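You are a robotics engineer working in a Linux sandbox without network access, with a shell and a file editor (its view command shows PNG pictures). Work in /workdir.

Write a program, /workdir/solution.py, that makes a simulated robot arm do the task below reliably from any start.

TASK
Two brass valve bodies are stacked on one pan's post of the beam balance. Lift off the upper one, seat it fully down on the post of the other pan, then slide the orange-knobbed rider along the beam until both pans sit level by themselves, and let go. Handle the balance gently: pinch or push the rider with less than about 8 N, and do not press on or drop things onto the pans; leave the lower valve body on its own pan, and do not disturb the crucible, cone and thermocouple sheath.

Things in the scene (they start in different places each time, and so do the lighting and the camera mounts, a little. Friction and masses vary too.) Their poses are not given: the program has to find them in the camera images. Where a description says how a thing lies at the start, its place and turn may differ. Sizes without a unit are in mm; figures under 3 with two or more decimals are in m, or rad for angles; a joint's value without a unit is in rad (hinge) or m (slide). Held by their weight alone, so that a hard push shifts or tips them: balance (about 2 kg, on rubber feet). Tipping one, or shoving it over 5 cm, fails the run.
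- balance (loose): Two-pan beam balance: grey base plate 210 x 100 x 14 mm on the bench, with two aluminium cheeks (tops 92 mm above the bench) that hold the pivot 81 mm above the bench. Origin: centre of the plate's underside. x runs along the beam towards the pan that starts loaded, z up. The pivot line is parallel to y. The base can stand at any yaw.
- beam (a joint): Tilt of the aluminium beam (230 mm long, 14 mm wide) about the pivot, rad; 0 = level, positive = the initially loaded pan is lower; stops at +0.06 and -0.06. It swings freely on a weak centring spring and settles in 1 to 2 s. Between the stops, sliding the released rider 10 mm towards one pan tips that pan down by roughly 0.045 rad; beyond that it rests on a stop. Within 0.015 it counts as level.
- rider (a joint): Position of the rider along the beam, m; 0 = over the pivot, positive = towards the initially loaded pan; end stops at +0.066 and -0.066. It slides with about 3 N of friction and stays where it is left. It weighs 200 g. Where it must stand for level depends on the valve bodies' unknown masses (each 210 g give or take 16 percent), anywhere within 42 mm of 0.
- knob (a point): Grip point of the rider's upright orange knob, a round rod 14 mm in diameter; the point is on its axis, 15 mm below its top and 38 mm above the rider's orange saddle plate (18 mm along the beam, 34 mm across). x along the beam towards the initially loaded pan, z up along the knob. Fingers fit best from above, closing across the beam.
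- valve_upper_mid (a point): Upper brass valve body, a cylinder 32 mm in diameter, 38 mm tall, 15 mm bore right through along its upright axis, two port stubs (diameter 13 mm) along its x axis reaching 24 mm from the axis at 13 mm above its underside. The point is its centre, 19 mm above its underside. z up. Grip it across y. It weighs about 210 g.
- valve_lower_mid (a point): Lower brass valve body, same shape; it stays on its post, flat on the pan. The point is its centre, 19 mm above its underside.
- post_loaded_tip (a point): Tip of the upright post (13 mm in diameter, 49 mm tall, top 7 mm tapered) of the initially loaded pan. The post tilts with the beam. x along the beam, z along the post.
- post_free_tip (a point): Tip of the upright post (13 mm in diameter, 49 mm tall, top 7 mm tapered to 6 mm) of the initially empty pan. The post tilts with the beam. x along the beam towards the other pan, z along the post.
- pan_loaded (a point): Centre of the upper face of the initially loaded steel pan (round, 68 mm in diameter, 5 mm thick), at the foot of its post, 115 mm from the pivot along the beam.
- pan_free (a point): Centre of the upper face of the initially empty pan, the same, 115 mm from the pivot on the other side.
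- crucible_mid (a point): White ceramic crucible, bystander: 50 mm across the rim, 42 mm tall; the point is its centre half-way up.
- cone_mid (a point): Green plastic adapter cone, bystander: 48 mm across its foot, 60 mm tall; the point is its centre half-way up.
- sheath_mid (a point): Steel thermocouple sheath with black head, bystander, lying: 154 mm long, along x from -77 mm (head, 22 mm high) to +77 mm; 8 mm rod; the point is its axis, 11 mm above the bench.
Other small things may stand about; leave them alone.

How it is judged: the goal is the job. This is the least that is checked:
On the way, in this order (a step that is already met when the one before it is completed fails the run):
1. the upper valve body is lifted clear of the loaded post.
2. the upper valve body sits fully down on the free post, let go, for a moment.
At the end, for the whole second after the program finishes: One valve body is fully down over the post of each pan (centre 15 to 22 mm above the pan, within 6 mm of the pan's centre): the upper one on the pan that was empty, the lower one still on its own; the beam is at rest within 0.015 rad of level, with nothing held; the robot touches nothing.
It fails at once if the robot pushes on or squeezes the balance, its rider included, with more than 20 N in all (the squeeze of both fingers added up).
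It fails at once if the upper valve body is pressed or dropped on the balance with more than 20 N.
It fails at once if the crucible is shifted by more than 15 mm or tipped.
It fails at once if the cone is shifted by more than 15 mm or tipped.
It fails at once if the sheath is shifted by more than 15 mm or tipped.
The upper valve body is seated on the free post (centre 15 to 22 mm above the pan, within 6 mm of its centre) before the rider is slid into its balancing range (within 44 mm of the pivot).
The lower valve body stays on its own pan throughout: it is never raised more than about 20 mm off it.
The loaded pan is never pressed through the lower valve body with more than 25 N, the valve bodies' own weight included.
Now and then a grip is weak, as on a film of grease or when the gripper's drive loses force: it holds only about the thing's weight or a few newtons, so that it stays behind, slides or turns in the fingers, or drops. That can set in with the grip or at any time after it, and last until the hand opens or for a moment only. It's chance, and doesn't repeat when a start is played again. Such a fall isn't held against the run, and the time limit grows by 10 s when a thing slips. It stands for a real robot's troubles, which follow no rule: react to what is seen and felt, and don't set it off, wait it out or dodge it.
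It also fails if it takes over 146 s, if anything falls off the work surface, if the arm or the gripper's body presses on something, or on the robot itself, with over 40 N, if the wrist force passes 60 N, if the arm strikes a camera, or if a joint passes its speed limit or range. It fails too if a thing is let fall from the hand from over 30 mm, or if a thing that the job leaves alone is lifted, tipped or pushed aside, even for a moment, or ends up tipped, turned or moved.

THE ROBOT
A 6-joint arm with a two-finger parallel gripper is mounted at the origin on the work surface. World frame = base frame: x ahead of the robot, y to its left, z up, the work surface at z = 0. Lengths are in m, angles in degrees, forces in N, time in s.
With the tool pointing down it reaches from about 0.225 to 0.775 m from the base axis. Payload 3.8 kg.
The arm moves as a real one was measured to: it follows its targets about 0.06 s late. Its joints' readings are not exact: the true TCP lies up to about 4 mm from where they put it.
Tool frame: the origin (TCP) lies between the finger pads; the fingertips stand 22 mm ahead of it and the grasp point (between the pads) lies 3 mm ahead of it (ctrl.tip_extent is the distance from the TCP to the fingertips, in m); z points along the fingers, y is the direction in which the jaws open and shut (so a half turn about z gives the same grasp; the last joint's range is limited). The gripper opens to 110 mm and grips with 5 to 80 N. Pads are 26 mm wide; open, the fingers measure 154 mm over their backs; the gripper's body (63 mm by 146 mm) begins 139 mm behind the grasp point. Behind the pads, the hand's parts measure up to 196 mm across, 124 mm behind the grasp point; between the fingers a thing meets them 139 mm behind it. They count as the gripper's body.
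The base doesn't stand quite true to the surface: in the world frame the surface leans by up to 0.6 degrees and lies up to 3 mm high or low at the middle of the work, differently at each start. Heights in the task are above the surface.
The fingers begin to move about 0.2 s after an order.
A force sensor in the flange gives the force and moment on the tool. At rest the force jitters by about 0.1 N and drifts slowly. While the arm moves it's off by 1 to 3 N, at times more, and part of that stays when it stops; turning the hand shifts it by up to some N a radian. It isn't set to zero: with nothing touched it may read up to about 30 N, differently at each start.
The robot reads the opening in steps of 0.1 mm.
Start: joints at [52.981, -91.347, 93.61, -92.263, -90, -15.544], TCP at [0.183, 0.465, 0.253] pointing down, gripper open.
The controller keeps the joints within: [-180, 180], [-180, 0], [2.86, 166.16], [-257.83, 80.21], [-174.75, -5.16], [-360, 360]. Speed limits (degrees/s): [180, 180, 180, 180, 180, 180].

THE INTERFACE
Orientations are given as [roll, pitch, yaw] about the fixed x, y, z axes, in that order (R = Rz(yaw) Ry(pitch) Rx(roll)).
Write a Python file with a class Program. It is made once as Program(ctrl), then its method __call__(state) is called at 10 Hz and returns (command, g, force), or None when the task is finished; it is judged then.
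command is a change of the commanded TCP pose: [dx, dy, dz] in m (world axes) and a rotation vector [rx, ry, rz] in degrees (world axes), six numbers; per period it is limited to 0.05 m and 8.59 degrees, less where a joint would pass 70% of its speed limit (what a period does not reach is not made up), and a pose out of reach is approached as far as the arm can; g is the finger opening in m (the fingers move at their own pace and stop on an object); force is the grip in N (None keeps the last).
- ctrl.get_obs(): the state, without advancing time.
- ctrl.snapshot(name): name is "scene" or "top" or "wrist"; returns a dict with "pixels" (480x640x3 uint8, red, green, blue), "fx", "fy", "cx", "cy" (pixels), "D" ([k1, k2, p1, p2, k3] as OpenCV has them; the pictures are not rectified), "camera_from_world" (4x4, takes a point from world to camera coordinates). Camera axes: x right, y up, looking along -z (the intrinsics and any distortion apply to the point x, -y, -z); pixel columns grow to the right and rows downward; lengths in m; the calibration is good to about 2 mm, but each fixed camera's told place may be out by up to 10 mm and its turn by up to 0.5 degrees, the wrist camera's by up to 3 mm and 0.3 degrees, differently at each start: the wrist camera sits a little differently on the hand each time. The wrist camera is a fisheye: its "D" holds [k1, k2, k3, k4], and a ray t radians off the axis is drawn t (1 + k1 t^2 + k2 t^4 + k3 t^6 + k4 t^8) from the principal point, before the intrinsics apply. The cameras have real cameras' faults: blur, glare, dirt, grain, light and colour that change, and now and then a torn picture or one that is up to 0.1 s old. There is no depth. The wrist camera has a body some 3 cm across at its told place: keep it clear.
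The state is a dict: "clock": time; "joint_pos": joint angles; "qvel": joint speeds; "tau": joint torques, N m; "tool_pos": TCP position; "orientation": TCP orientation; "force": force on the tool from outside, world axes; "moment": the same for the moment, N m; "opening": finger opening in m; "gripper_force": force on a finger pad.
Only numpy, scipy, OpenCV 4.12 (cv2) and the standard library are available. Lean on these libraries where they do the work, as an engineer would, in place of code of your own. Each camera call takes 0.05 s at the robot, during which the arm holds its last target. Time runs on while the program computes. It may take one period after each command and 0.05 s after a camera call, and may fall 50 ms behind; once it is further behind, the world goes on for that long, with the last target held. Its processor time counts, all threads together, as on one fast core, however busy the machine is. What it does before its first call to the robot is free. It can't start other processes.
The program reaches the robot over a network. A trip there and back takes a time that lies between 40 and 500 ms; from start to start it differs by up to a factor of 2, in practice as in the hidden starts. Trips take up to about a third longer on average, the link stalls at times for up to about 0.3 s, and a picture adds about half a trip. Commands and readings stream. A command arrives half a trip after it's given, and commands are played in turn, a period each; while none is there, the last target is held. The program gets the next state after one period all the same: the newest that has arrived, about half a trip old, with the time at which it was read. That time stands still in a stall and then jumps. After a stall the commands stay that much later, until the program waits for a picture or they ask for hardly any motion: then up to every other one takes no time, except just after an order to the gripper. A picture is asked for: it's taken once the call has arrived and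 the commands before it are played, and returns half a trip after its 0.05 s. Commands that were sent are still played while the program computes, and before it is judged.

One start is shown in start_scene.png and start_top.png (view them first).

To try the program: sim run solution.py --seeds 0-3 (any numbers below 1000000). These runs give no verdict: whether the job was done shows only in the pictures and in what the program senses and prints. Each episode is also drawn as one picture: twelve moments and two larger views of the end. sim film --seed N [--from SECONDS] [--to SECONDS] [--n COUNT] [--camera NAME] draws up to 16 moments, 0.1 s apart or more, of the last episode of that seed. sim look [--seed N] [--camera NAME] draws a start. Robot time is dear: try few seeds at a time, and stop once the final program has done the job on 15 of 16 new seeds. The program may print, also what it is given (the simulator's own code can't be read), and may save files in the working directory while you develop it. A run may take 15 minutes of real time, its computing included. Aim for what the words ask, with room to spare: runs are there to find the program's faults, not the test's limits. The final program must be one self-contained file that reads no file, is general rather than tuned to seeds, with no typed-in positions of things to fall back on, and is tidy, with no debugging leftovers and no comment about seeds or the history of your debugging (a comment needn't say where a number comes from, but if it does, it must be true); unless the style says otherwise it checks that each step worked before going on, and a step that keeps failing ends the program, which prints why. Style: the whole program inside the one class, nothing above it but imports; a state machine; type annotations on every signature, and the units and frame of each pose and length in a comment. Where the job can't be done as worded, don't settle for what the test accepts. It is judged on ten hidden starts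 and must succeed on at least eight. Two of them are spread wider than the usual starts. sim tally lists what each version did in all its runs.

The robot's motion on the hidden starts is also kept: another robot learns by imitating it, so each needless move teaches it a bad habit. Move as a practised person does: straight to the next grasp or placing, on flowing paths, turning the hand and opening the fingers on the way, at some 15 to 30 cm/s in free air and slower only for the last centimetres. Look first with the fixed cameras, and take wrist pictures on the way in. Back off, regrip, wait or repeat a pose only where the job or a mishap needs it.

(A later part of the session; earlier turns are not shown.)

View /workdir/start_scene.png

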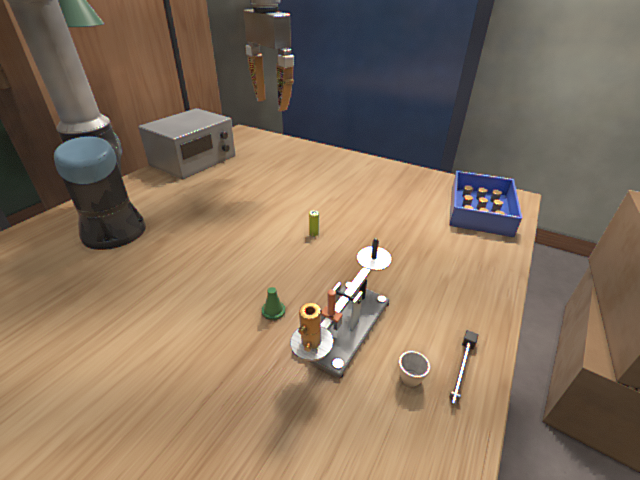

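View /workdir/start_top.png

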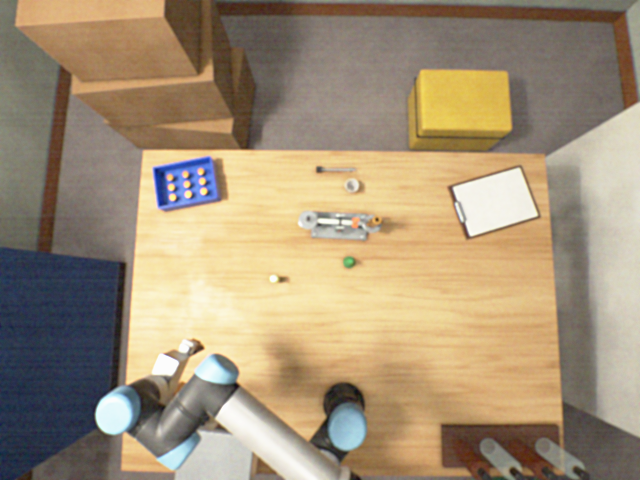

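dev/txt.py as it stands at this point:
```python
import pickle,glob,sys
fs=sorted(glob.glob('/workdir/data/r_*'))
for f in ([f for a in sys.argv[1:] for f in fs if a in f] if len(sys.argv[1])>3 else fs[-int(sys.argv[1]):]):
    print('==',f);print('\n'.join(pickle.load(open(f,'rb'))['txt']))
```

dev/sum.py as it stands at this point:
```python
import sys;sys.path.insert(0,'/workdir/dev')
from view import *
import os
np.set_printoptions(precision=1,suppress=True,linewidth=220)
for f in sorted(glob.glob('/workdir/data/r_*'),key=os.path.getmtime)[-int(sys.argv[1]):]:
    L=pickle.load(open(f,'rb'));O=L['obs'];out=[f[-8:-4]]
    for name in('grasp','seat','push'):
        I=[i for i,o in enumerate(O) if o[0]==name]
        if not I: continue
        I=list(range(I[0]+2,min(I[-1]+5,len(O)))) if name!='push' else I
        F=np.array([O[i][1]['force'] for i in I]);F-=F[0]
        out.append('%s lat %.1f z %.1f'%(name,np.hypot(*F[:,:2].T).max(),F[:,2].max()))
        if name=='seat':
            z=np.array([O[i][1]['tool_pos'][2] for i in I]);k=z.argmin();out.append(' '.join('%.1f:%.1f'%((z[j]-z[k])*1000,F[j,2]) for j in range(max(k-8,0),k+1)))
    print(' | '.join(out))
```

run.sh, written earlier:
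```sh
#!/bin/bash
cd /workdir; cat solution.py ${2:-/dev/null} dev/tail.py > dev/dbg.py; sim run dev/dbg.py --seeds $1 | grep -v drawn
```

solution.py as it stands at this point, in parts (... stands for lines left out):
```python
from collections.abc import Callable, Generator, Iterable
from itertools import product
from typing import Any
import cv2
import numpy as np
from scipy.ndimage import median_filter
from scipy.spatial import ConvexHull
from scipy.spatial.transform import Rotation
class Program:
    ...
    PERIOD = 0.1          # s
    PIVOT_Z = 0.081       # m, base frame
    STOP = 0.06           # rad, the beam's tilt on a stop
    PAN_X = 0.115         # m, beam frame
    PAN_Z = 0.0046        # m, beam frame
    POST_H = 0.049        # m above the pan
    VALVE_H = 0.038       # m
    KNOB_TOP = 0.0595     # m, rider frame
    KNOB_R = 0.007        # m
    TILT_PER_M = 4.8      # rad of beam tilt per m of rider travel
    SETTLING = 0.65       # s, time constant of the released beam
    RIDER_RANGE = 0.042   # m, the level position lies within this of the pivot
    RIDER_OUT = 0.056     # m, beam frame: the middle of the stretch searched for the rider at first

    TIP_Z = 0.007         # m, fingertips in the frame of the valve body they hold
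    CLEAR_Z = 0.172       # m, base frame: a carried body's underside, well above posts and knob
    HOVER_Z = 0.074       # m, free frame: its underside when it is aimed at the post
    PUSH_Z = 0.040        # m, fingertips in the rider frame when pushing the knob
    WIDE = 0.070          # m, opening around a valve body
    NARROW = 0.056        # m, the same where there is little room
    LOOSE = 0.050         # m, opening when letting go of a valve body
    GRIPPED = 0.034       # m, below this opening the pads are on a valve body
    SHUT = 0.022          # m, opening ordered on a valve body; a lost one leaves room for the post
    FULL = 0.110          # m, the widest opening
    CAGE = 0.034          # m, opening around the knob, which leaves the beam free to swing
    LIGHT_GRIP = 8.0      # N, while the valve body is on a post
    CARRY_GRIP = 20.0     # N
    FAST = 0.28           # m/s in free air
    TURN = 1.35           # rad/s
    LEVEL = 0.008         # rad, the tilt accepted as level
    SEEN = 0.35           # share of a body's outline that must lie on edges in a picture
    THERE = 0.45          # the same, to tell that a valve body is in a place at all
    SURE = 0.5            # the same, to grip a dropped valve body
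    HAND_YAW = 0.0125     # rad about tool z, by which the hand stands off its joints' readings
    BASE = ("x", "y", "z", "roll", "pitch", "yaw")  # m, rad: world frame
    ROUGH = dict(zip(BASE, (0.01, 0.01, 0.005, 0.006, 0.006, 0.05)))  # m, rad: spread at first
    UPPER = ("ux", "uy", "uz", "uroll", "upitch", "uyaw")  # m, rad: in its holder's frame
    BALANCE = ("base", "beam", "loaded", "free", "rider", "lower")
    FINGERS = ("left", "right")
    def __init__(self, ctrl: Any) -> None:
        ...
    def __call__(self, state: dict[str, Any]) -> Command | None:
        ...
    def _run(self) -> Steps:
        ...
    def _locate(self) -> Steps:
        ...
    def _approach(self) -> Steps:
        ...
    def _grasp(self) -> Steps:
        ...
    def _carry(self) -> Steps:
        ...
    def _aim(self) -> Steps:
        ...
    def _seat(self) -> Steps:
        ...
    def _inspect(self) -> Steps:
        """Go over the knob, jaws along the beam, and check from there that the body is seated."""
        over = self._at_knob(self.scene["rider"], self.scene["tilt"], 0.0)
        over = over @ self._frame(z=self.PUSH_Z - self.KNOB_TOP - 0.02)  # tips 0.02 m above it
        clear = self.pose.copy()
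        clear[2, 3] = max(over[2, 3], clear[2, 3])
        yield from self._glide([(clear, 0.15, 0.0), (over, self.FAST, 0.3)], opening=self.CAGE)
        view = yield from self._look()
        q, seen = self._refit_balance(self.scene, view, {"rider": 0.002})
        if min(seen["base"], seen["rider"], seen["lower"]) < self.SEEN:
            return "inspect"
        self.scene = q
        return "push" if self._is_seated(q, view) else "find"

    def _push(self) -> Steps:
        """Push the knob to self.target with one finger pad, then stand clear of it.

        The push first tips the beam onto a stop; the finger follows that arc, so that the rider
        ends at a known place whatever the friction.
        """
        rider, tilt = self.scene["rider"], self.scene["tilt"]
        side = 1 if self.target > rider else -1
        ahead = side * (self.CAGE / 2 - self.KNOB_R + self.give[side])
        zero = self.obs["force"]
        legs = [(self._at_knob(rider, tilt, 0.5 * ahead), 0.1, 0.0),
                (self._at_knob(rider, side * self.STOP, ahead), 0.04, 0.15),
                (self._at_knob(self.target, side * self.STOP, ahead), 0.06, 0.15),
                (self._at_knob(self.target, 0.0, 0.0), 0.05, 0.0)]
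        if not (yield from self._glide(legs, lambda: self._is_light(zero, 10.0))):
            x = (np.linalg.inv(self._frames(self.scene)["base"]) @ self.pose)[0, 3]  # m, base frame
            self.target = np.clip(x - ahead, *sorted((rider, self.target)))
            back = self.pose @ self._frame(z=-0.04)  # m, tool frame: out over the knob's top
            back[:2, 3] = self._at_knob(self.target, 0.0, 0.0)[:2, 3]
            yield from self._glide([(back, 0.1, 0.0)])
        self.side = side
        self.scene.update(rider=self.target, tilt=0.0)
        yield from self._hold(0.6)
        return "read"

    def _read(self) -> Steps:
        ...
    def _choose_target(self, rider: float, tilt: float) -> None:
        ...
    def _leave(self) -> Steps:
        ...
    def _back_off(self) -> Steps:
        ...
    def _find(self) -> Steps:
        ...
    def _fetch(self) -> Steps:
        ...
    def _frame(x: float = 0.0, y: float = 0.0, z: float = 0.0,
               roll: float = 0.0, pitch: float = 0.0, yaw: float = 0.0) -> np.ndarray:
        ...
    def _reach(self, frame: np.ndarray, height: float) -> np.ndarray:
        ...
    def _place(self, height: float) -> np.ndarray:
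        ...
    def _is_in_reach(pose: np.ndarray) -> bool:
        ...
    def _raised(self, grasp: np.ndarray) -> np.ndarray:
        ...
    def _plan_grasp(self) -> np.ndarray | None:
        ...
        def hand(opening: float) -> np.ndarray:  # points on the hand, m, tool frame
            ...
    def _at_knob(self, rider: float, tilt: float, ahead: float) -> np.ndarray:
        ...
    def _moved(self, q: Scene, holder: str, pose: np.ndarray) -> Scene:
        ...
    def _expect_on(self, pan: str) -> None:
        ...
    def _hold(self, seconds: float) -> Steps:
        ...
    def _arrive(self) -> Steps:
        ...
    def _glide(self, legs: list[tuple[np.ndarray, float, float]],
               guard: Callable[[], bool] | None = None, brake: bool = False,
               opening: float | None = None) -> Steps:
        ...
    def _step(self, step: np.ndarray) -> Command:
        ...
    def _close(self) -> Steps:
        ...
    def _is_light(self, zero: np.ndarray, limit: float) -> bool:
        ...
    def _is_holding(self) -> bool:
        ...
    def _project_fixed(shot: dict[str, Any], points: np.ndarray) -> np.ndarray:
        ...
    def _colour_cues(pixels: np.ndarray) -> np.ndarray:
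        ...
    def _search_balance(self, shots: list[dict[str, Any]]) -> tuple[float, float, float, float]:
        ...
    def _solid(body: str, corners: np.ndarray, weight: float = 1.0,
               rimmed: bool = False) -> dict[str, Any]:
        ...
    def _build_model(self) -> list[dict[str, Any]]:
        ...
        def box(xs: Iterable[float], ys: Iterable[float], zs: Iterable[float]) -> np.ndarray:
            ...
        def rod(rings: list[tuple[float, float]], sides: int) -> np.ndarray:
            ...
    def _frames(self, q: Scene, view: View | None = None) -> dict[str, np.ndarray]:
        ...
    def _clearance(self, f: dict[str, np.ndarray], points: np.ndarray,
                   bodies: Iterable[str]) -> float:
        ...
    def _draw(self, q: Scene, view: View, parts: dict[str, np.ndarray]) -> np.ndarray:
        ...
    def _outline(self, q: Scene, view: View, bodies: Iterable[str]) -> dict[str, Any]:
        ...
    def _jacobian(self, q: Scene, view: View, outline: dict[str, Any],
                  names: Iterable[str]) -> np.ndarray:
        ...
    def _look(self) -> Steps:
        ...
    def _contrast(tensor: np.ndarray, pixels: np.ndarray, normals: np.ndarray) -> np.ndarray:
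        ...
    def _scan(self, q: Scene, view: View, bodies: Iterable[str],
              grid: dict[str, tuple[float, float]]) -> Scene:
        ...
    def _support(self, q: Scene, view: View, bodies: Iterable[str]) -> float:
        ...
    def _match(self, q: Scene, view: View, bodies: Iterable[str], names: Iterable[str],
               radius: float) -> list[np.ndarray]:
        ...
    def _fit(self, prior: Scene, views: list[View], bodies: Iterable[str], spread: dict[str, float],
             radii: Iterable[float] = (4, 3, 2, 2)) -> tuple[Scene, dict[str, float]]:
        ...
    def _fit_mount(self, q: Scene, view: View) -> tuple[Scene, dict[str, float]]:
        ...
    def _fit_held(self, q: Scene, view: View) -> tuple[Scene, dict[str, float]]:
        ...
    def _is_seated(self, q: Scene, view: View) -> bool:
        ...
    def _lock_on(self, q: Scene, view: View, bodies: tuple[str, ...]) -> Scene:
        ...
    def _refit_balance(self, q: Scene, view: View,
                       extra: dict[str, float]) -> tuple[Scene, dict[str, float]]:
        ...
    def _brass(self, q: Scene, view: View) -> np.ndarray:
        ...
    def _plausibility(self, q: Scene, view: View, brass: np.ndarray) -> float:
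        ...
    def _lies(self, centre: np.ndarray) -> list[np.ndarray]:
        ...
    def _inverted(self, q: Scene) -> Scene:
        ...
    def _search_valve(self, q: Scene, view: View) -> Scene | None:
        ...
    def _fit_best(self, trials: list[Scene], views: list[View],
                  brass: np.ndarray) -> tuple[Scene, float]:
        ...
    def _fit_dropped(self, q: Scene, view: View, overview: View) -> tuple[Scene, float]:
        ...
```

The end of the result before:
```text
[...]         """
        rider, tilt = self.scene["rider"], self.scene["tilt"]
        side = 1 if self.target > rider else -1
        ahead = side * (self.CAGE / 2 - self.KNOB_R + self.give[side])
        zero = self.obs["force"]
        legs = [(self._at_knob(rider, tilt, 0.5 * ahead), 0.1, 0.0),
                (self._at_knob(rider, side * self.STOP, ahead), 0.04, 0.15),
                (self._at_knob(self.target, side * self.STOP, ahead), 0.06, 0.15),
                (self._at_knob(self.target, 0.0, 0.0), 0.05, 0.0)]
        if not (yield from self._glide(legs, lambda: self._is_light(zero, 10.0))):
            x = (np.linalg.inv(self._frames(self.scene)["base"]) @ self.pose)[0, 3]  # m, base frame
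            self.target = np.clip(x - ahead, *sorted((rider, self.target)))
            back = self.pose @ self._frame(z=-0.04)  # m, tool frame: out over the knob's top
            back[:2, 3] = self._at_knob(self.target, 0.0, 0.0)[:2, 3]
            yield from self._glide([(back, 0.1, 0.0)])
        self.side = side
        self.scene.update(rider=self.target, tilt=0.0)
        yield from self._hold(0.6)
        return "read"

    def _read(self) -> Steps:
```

```bash
cd /workdir && cat > dev/rid.py <<'EOF'
import pickle,glob
for f in sorted(glob.glob('data/r_*.pkl')):
    L=pickle.load(open(f,'rb'))
    sc=L.get('scenes',[])
    a=[s for n,_,s in sc if n=='approach']; e=[s for n,_,s in sc if n=='leave']
    i=[x for x in L['fits'] if x['state']=='inspect']
    if a: print(f[-8:-4],'x %.3f y %.3f yaw %.2f rider0 %.1f'%(a[0]['x'],a[0]['y'],a[0]['yaw'],a[0]['rider']*1e3),'end %.1f'%(e[0]['rider']*1e3) if e else '', {k:round(v,2) for k,v in i[0]['g'].items()} if i else '')
EOF
python3 dev/rid.py; sed -n '438p;878p' solution.py
```

```text
0d23 x 0.522 y -0.021 yaw 0.58 rider0 62.4  
ac38 x 0.538 y 0.058 yaw 5.19 rider0 62.0 end 19.2 {'base': np.float64(0.69), 'beam': np.float64(0.84), 'loaded': np.float64(0.78), 'free': np.float64(0.75), 'rider': np.float64(0.6), 'lower': np.float64(0.73), 'upper': np.float64(0.71)}
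adb1 x 0.598 y 0.002 yaw 3.38 rider0 61.4 end 9.9 {'base': np.float64(0.54), 'beam': np.float64(0.87), 'loaded': np.float64(0.6), 'free': np.float64(0.77), 'rider': np.float64(0.65), 'lower': np.float64(0.43), 'upper': np.float64(0.8)}
cb10 x 0.472 y -0.055 yaw 4.83 rider0 63.7  {'base': np.float64(0.68), 'beam': np.float64(0.87), 'loaded': np.float64(0.61), 'free': np.float64(0.88), 'rider': np.float64(0.71), 'lower': np.float64(0.51), 'upper': np.float64(0.15)}
4356 x 0.565 y -0.095 yaw 5.18 rider0 58.5 end 29.7 {'base': np.float64(0.67), 'beam': np.float64(0.86), 'loaded': np.float64(0.68), 'free': np.float64(0.74), 'rider': np.float64(0.81), 'lower': np.float64(0.67), 'upper': np.float64(0.69)}
a044 x 0.571 y -0.057 yaw 6.11 rider0 59.4  
ccef x 0.499 y 0.086 yaw 4.76 rider0 51.2 end 7.2 {'base': np.float64(0.67), 'beam': np.float64(0.89), 'loaded': np.float64(0.76), 'free': np.float64(0.82), 'rider': np.float64(0.7), 'lower': np.float64(0.67), 'upper': np.float64(0.73)}
0819 x 0.556 y -0.044 yaw 0.94 rider0 60.2 end 28.4 {'base': np.float64(0.71), 'beam': np.float64(0.92), 'loaded': np.float64(0.77), 'free': np.float64(0.75), 'rider': np.float64(0.66), 'lower': np.float64(0.62), 'upper': np.float64(0.85)}
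f621 x 0.547 y -0.103 yaw 2.77 rider0 63.4 end -29.3 {'base': np.float64(0.72), 'beam': np.float64(0.79), 'loaded': np.float64(0.57), 'free': np.float64(0.76), 'rider': np.float64(0.79), 'lower': np.float64(0.53), 'upper': np.float64(0.68)}
b80e x 0.525 y -0.104 yaw 0.84 rider0 59.7 end 0.1 {'base': np.float64(0.68), 'beam': np.float64(0.78), 'loaded': np.float64(0.71), 'free': np.float64(0.74), 'rider': np.float64(0.72), 'lower': np.float64(0.64), 'upper': np.float64(0.78)}
ce68 x 0.561 y 0.082 yaw 5.69 rider0 59.0 end -5.5 {'base': np.float64(0.61), 'beam': np.float64(0.84), 'loaded': np.float64(0.73), 'free': np.float64(0.79), 'rider': np.float64(0.62), 'lower': np.float64(0.68), 'upper': np.float64(0.71)}
fcba x 0.657 y -0.062 yaw 1.26 rider0 53.6  
fcbd x 0.604 y -0.017 yaw 3.56 rider0 58.7 end 3.5 {'base': np.float64(0.7), 'beam': np.float64(0.9), 'loaded': np.float64(0.73), 'free': np.float64(0.75), 'rider': np.float64(0.58), 'lower': np.float64(0.54), 'upper': np.float64(0.8)}
        """q with the upper valve body at pose in holder's frame; UPPER turns it about its centre."""
        """Map (0..1) of brass-coloured pixels that the fingers and lower body do not account for."""
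```

```bash
cd /workdir && cat > dev/tidy2.py <<'EOF'
s=open('/workdir/solution.py').read()
def r(a,b):
    global s
    assert s.count(a)==1,(s.count(a),a)
    s=s.replace(a,b)
r('''q with the upper valve body at pose in holder's frame; UPPER turns it about its centre.''','''q with the upper valve body at pose in holder's frame, UPPER being at its centre.''')
r('''Map (0..1) of brass-coloured pixels that the fingers and lower body do not account for.''','''Map (0..1) of brassy pixels that the fingers and the lower body do not account for.''')
r('''    RIDER_OUT = 0.056     # m, beam frame: the middle of the stretch searched for the rider at first''',
  '''    RIDER_OUT = 0.055     # m, beam frame: half-way from that range to the rider's end stop''')
r('''        q, seen = self._refit_balance(self.scene, view, {"rider": 0.002})
        if min(seen["base"], seen["rider"], seen["lower"]) < self.SEEN:''','''        q, seen = self._refit_balance(self.scene, view, {"tilt": 0.01, "rider": 0.002})
        if min(seen["base"], seen["rider"], seen["free"]) < self.SEEN:''')
r('''        ends at a known place whatever the friction.
''','''        ends at a known place whatever the friction. Above 10 N the push is broken off.
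''')
open('/workdir/solution.py','w').write(s)
EOF
python3 dev/tidy2.py; awk 'length>100' solution.py
cat > dev/inj3.py <<'EOF'

_P0=Program
class Program(_P0):
    def _is_light(s,zero,limit):
        if limit==10.0 and s.tries.get('push')==1:
            s.k=getattr(s,'k',0)+1
            if s.k==16: print('guard injected'); return False
        return super()._is_light(zero,limit)
EOF
dev/run.sh 41 dev/inj3.py; python3 dev/txt.py 1; python3 dev/sum.py 1
```

```text
seed 41: ran (39.1 s, 0.67 s of it while the program computed)
  peaks (forces smoothed over 0.04 s; joint_speed as a share of its limit): {'wrist_N': 4.79, 'joint_speed': 0.35}
  printed:
    guard injected
    done: the valve body is moved and the beam is level
    data/r_221256_3b53.pkl locate approach grasp carry aim seat inspect push read push read push read push read leave | tilt -0.0008 
1 run
== /workdir/data/r_221256_3b53.pkl
0.0 LOCATE op 110.6 gf 0.0 
0.0 APPROACH op 110.6 gf 0.0 
   4.5 mx=1.2 my=0.2 mz=2.4 | lef 0.75 rig 0.69
   4.5 x=524.5 y=-29.0 z=2.6 roll=3.8 pitch=20.3 yaw=2028.7 | bas 0.67 bea 0.87 loa 0.77 fre 0.08 rid 0.81 low 0.51 upp 0.70
   4.5 x=524.6 y=-29.2 z=2.3 roll=4.5 pitch=20.7 yaw=2028.8 rider=54.7 lx=0.2 ly=-0.2 ux=0.5 uy=0.0 uyaw=173.8 | bas 0.67 bea 0.87 loa 0.77 fre 0.08 rid 0.85 low 0.60 upp 0.73 stu 0.43
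4.5 GRASP op 70.0 gf 0.0 
6.9 CARRY op 29.9 gf 8.0 
8.8 AIM op 29.4 gf 20.0 
   9.9 x=523.9 y=-29.0 z=0.3 roll=3.7 pitch=13.6 yaw=2028.2 | bas 0.78 bea 0.93 loa 0.00 fre 0.81 rid 0.71 low 0.00
   9.9 uy=0.2 upitch=0.5 uz=-10.8 | upp 0.68 stu 0.28
   9.9 uy=0.2 upitch=-1.1 ux=-0.2 uz=-10.2 | upp 0.68 stu 0.28
9.9 SEAT op 29.9 gf 8.0 
13.1 INSPECT op 29.9 gf 8.0 
   16.1 x=523.6 y=-27.2 z=0.7 roll=2.8 pitch=11.6 yaw=2028.5 tilt=58.7 rider=54.5 | bas 0.72 bea 0.94 loa 0.79 fre 0.78 rid 0.68 low 0.66 upp 0.69
   16.1 ux=-0.2 uy=-0.2 uz=0.2 | upp 0.78
16.1 PUSH op 34.0 gf 0.0 target 0.0
19.2 READ op 34.0 gf 0.0 
   20.0 x=523.6 y=-27.3 z=0.7 roll=2.3 pitch=11.1 yaw=2028.8 tilt=57.8 rider=51.3 | bas 0.71 bea 0.94 loa 0.73 fre 0.80 rid 0.60 low 0.65 upp 0.69
   20.9 x=523.6 y=-27.3 z=0.7 roll=2.2 pitch=11.1 yaw=2029.0 tilt=57.3 rider=51.4 | bas 0.71 bea 0.94 loa 0.73 fre 0.80 rid 0.59 low 0.64 upp 0.69
20.9 PUSH op 34.0 gf 0.0 target 28.4
24.5 READ op 34.0 gf 0.0 
   25.5 x=523.5 y=-27.2 z=0.6 roll=1.1 pitch=11.2 yaw=2028.8 tilt=57.8 rider=25.4 | bas 0.74 bea 0.90 loa 0.78 fre 0.75 rid 0.74 low 0.68 upp 0.70
   26.3 x=523.5 y=-27.2 z=0.6 roll=1.0 pitch=11.0 yaw=2028.9 tilt=57.4 rider=25.4 | bas 0.74 bea 0.90 loa 0.78 fre 0.75 rid 0.73 low 0.67 upp 0.65
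26.3 PUSH op 34.0 gf 0.0 target 2.5
29.0 READ op 34.0 gf 0.0 
   30.1 x=523.5 y=-27.1 z=0.6 roll=0.1 pitch=9.4 yaw=2029.5 tilt=56.6 rider=3.5 | bas 0.75 bea 0.91 loa 0.82 fre 0.77 rid 0.63 low 0.65 upp 0.62
   31.0 x=523.5 y=-27.1 z=0.6 roll=-0.1 pitch=8.9 yaw=2029.8 tilt=56.5 rider=3.5 | bas 0.75 bea 0.91 loa 0.82 fre 0.77 rid 0.61 low 0.68 upp 0.64
31.0 PUSH op 34.0 gf 0.0 target -19.4
33.6 READ op 34.0 gf 0.0 
   34.7 x=523.3 y=-27.1 z=0.7 roll=1.0 pitch=9.7 yaw=2029.2 tilt=-14.0 rider=-18.6 | bas 0.67 bea 0.92 loa 0.82 fre 0.77 rid 0.71 low 0.79 upp 0.67
   35.6 x=523.3 y=-27.1 z=0.6 roll=0.8 pitch=9.8 yaw=2029.1 tilt=-3.1 rider=-18.6 | bas 0.68 bea 0.93 loa 0.83 fre 0.77 rid 0.73 low 0.75 upp 0.64
   36.6 x=523.3 y=-27.1 z=0.6 roll=1.1 pitch=10.1 yaw=2029.1 tilt=-0.8 rider=-18.6 | bas 0.69 bea 0.93 loa 0.83 fre 0.70 rid 0.73 low 0.74 upp 0.65
36.6 LEAVE op 34.0 gf 0.0 
END done: the valve body is moved and the beam is level 37.2
3b53 | grasp lat 1.4 z 1.6 | seat lat 1.6 z 4.0 | 12.8:0.8 9.1:1.0 6.0:0.3 2.5:0.8 0.7:3.5 0.0:3.7 0.0:3.7 0.0:3.9 0.0:3.5 | push lat 5.2 z 4.6
```

```bash
cd /workdir && . dev/mk.sh; mkinj 14 1 3; dev/run.sh 31 dev/inj.py; python3 dev/txt.py 1 | grep -v '^   '; python3 dev/sum.py 1; ls -t pics | head -3
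```

```text
seed 31: ran (33.03 s, 3.88 s of it while the program computed)
  peaks (forces smoothed over 0.04 s; joint_speed as a share of its limit): {'wrist_N': 6.01, 'joint_speed': 0.32}
  printed:
    inject at 14
    stopped: the dropped valve body lies where the fingers cannot grip it
    data/r_221392_fb7a.pkl locate approach grasp carry aim find fetch find find fetch find fetch | tilt 0.0526 
1 run
== /workdir/data/r_221392_fb7a.pkl
0.0 LOCATE op 110.6 gf 0.0 
0.0 APPROACH op 110.6 gf 0.0 
5.4 GRASP op 70.0 gf 0.0 
7.6 CARRY op 29.9 gf 8.0 
9.5 AIM op 29.1 gf 20.0 
11.0 FIND op 22.1 gf 0.0 
13.0 FETCH op 110.0 gf 0.0 
16.0 FIND op 70.0 gf 0.0 
19.0 FIND op 110.0 gf 0.0 
21.6 FETCH op 110.0 gf 0.0 
24.4 FIND op 70.0 gf 0.0 
27.8 FETCH op 110.0 gf 0.0 
END stopped: the dropped valve body lies where the fingers cannot grip it 30.1
fb7a | grasp lat 1.5 z 1.5
film_37_31.png
film_36_41.png
film_35_40.png
```

View /workdir/pics/film_37_31.png

```bash
cd /workdir && cat dev/view.py dev/c.py; python3 - <<'EOF'
import pickle,glob
L=pickle.load(open(glob.glob('/workdir/data/r_*fb7a.pkl')[0],'rb'))
for n,k,s in L['scenes']: print(n,k,s['holder'],[round(s[x],3) for x in 'ux uy uz uroll upitch uyaw'.split()],s['lie'][:3,2].round(2))
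EOF
```

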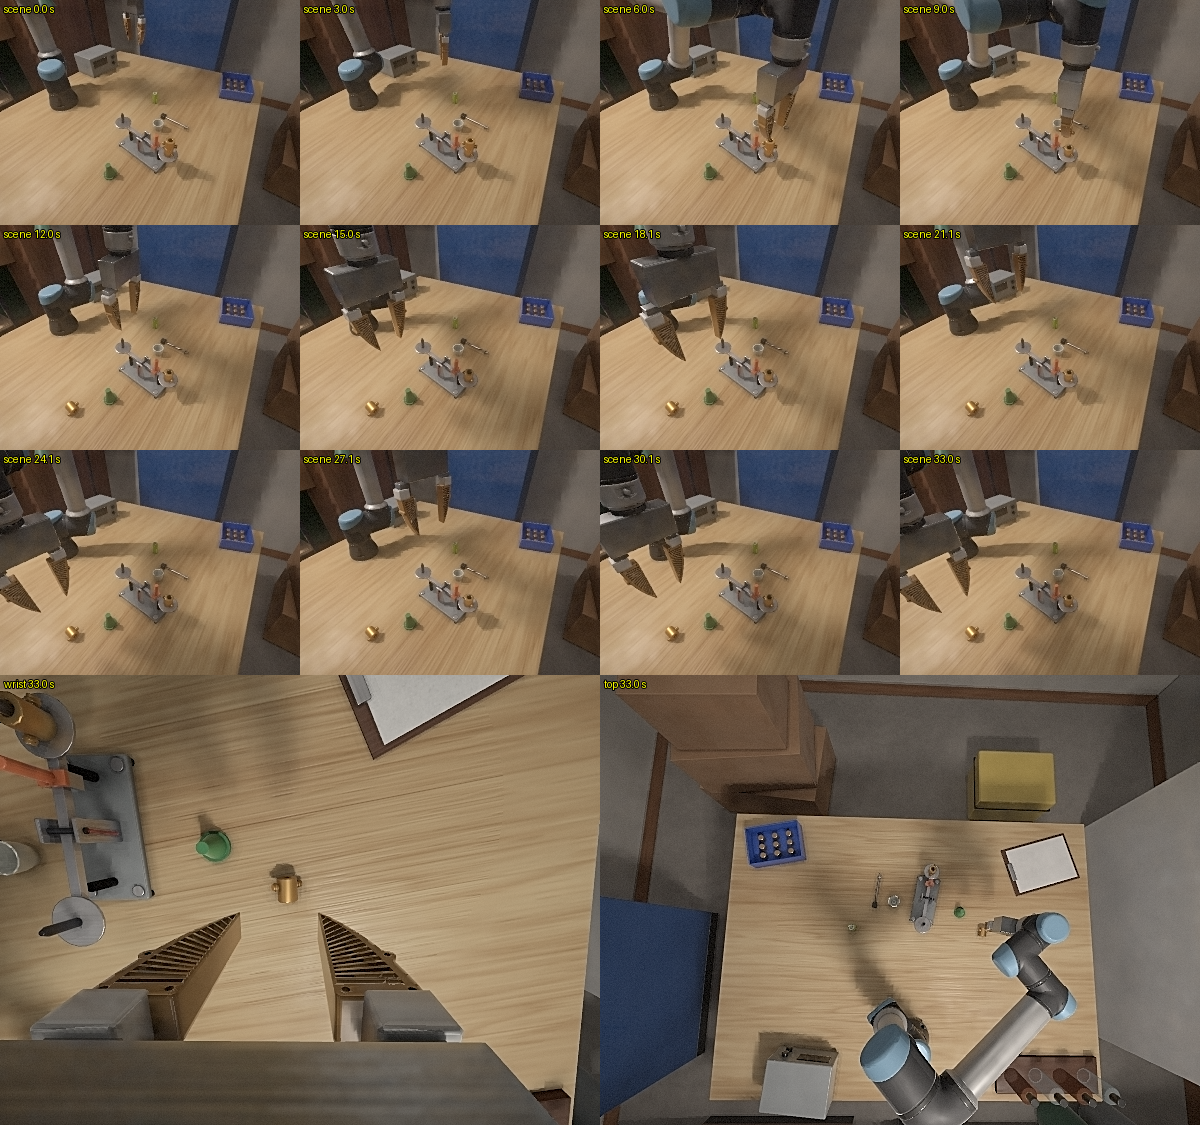

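```text
import pickle,glob,sys,cv2,numpy as np
sys.path.insert(0,'/workdir')
from solution import Program
def load(a): return pickle.load(open(sorted(f for f in glob.glob('/workdir/data/r_*') if a in f)[-1],'rb'))
def mk(L,f):
    class C:
        tip_extent=.022
        def snapshot(_,n): return L['shots'][f['shot']][1]
        def get_obs(_): return {'opening':f['opening'],'clock':0}
    p=Program(C());p.mount=f['mount'];p.pose=f['tool'];p.obs={'opening':f['opening']}
    g=p._look()
    try:
        while 1: next(g)
    except StopIteration as e: return p,e.value
def over(p,q,view,k=2):
    o=p._outline(q,view,p.BALANCE+p.FINGERS+('upper','stubs'));im=view['pixels'][...,::-1].astype(np.float32);im=np.clip(im*120/np.median(im),0,255).astype(np.uint8)
    im=cv2.resize(im,None,fx=k,fy=k,interpolation=cv2.INTER_CUBIC)
    for u in o['pixels']: cv2.circle(im,tuple(np.rint((u+.5)*k-.5).astype(int)),1 if k>2 else 0,(255,255,0),-1)
    return im
if __name__=='__main__':
    L=load(sys.argv[1]);last={f['shot']:f for f in L['fits']};ims=[]
    for i in map(int,sys.argv[2:]):
        f=last[i];p,v=mk(L,f);q=[x[2] for x in L['scenes'] if x[1]==i][0];ims.append(over(p,q if q['holder']!='hand' or f['holder']=='hand' else f['q'],v,3)[:1230,:])
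    if len(ims)>2: ims=[cv2.resize(i,None,fx=.5,fy=.5,interpolation=cv2.INTER_AREA) for i in ims]; ims+=[ims[0]*0]*(len(ims)%2); ims=[np.hstack(ims[i:i+2]) for i in range(0,len(ims),2)]
    cv2.imwrite('/workdir/dev/o.png',np.vstack(ims))
import sys,time;sys.path.insert(0,'/workdir/dev')
from view import *
np.set_printoptions(precision=1,suppress=True,linewidth=220)
ims=[]
for a in sys.argv[1:]:
  L=load(a);ov=None
  for sh in sorted({f['shot'] for f in L['fits'] if f['state'] in('find','fetch')}):
    f=dict([f for f in L['fits'] if f['shot']==sh][0])
    if 'lie' not in f['q']: f['tool']=f['tool']@Program._frame(yaw=-.0125)
    p,v=mk(L,f);q=f['q']|dict(holder='loaded',lie=np.eye(4),ux=0,uy=0,uz=.038,uroll=0,upitch=0,is_inverted=False);t=time.time()
    if f['state']=='find': r=p._search_valve(q,v);ov=(r,v);seen=0
    elif ov[0]:
        b=p._frames(q)['base']@np.linalg.inv(p._frames(ov[0])['base'])
        r,seen=p._fit_dropped(ov[0]|{k:q[k] for k in p.BASE},v,ov[1]|{'tool':b@ov[1]['tool']})
    print(a,sh,f['state'],'%.1f'%(time.time()-t),r and np.array([r[k]*1000 for k in p.UPPER]),r and p._frames(r)['upper'][2,:3], seen)
    if r and seen:
        p.scene=r;g=p._plan_grasp()
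        if g is None: r=p.scene=p._inverted(r);g=p._plan_grasp()
        print(r['is_inverted'],g is not None and (np.linalg.inv(p._frames(r)['upper'])@g)[2]*[1,1,1,1000])
    if r:
        u=p._draw(r,v,{'upper':np.array([[0,0,.019]])})[0].clip(50,[590,430]).astype(int)*4
        ims.append(over(p,r,v,4)[u[1]-190:u[1]+190,u[0]-190:u[0]+190])
ims+=[ims[0]*0]*(-len(ims)%5)
cv2.imwrite('dev/o.png',np.vstack([np.hstack(ims[i:i+5]) for i in range(0,len(ims),5)]))
locate 1 loaded [0.0, 0.0, 0.038, 0.0, 0.0, 0.0] [0. 0. 1.]
approach 2 loaded [np.float64(0.0), np.float64(-0.0), 0.038, 0.0, 0.0, np.float64(0.456)] [0. 0. 1.]
grasp 2 hand [np.float64(0.0), np.float64(-0.0), np.float64(-0.01), 0.0, 0.0, 0.0] [0. 0. 1.]
carry 2 hand [np.float64(0.0), np.float64(-0.0), np.float64(-0.01), 0.0, 0.0, 0.0] [0. 0. 1.]
aim 3 free [0.0, 0.0, 0.0, 0.0, 0.0, np.float64(0.456)] [0. 0. 1.]
find 4 base [np.float64(-0.092), np.float64(-0.265), np.float64(0.019), np.float64(0.0), np.float64(0.001), np.float64(0.007)] [ 0.97 -0.26  0.  ]
fetch 5 base [np.float64(-0.092), np.float64(-0.265), np.float64(0.019), np.float64(0.0), np.float64(0.001), np.float64(0.007)] [ 0.97 -0.26  0.  ]
find 6 loaded [0.0, 0.0, 0.038, 0.0, 0.0, np.float64(1.316)] [0. 0. 1.]
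find 7 base [np.float64(-0.09), np.float64(-0.269), np.float64(0.017), np.float64(-0.0), np.float64(0.001), np.float64(-0.185)] [0.97 0.26 0.  ]
fetch 8 base [np.float64(-0.09), np.float64(-0.269), np.float64(0.017), np.float64(-0.0), np.float64(0.001), np.float64(-0.185)] [0.97 0.26 0.  ]
find 9 base [np.float64(-0.09), np.float64(-0.268), np.float64(0.018), np.float64(-0.0), np.float64(0.001), np.float64(-0.239)] [0.97 0.26 0.  ]
fetch 10 base [np.float64(-0.089), np.float64(-0.269), np.float64(0.017), np.float64(0.0), np.float64(0.001), np.float64(0.042)] [ 1. -0.  0.]
```

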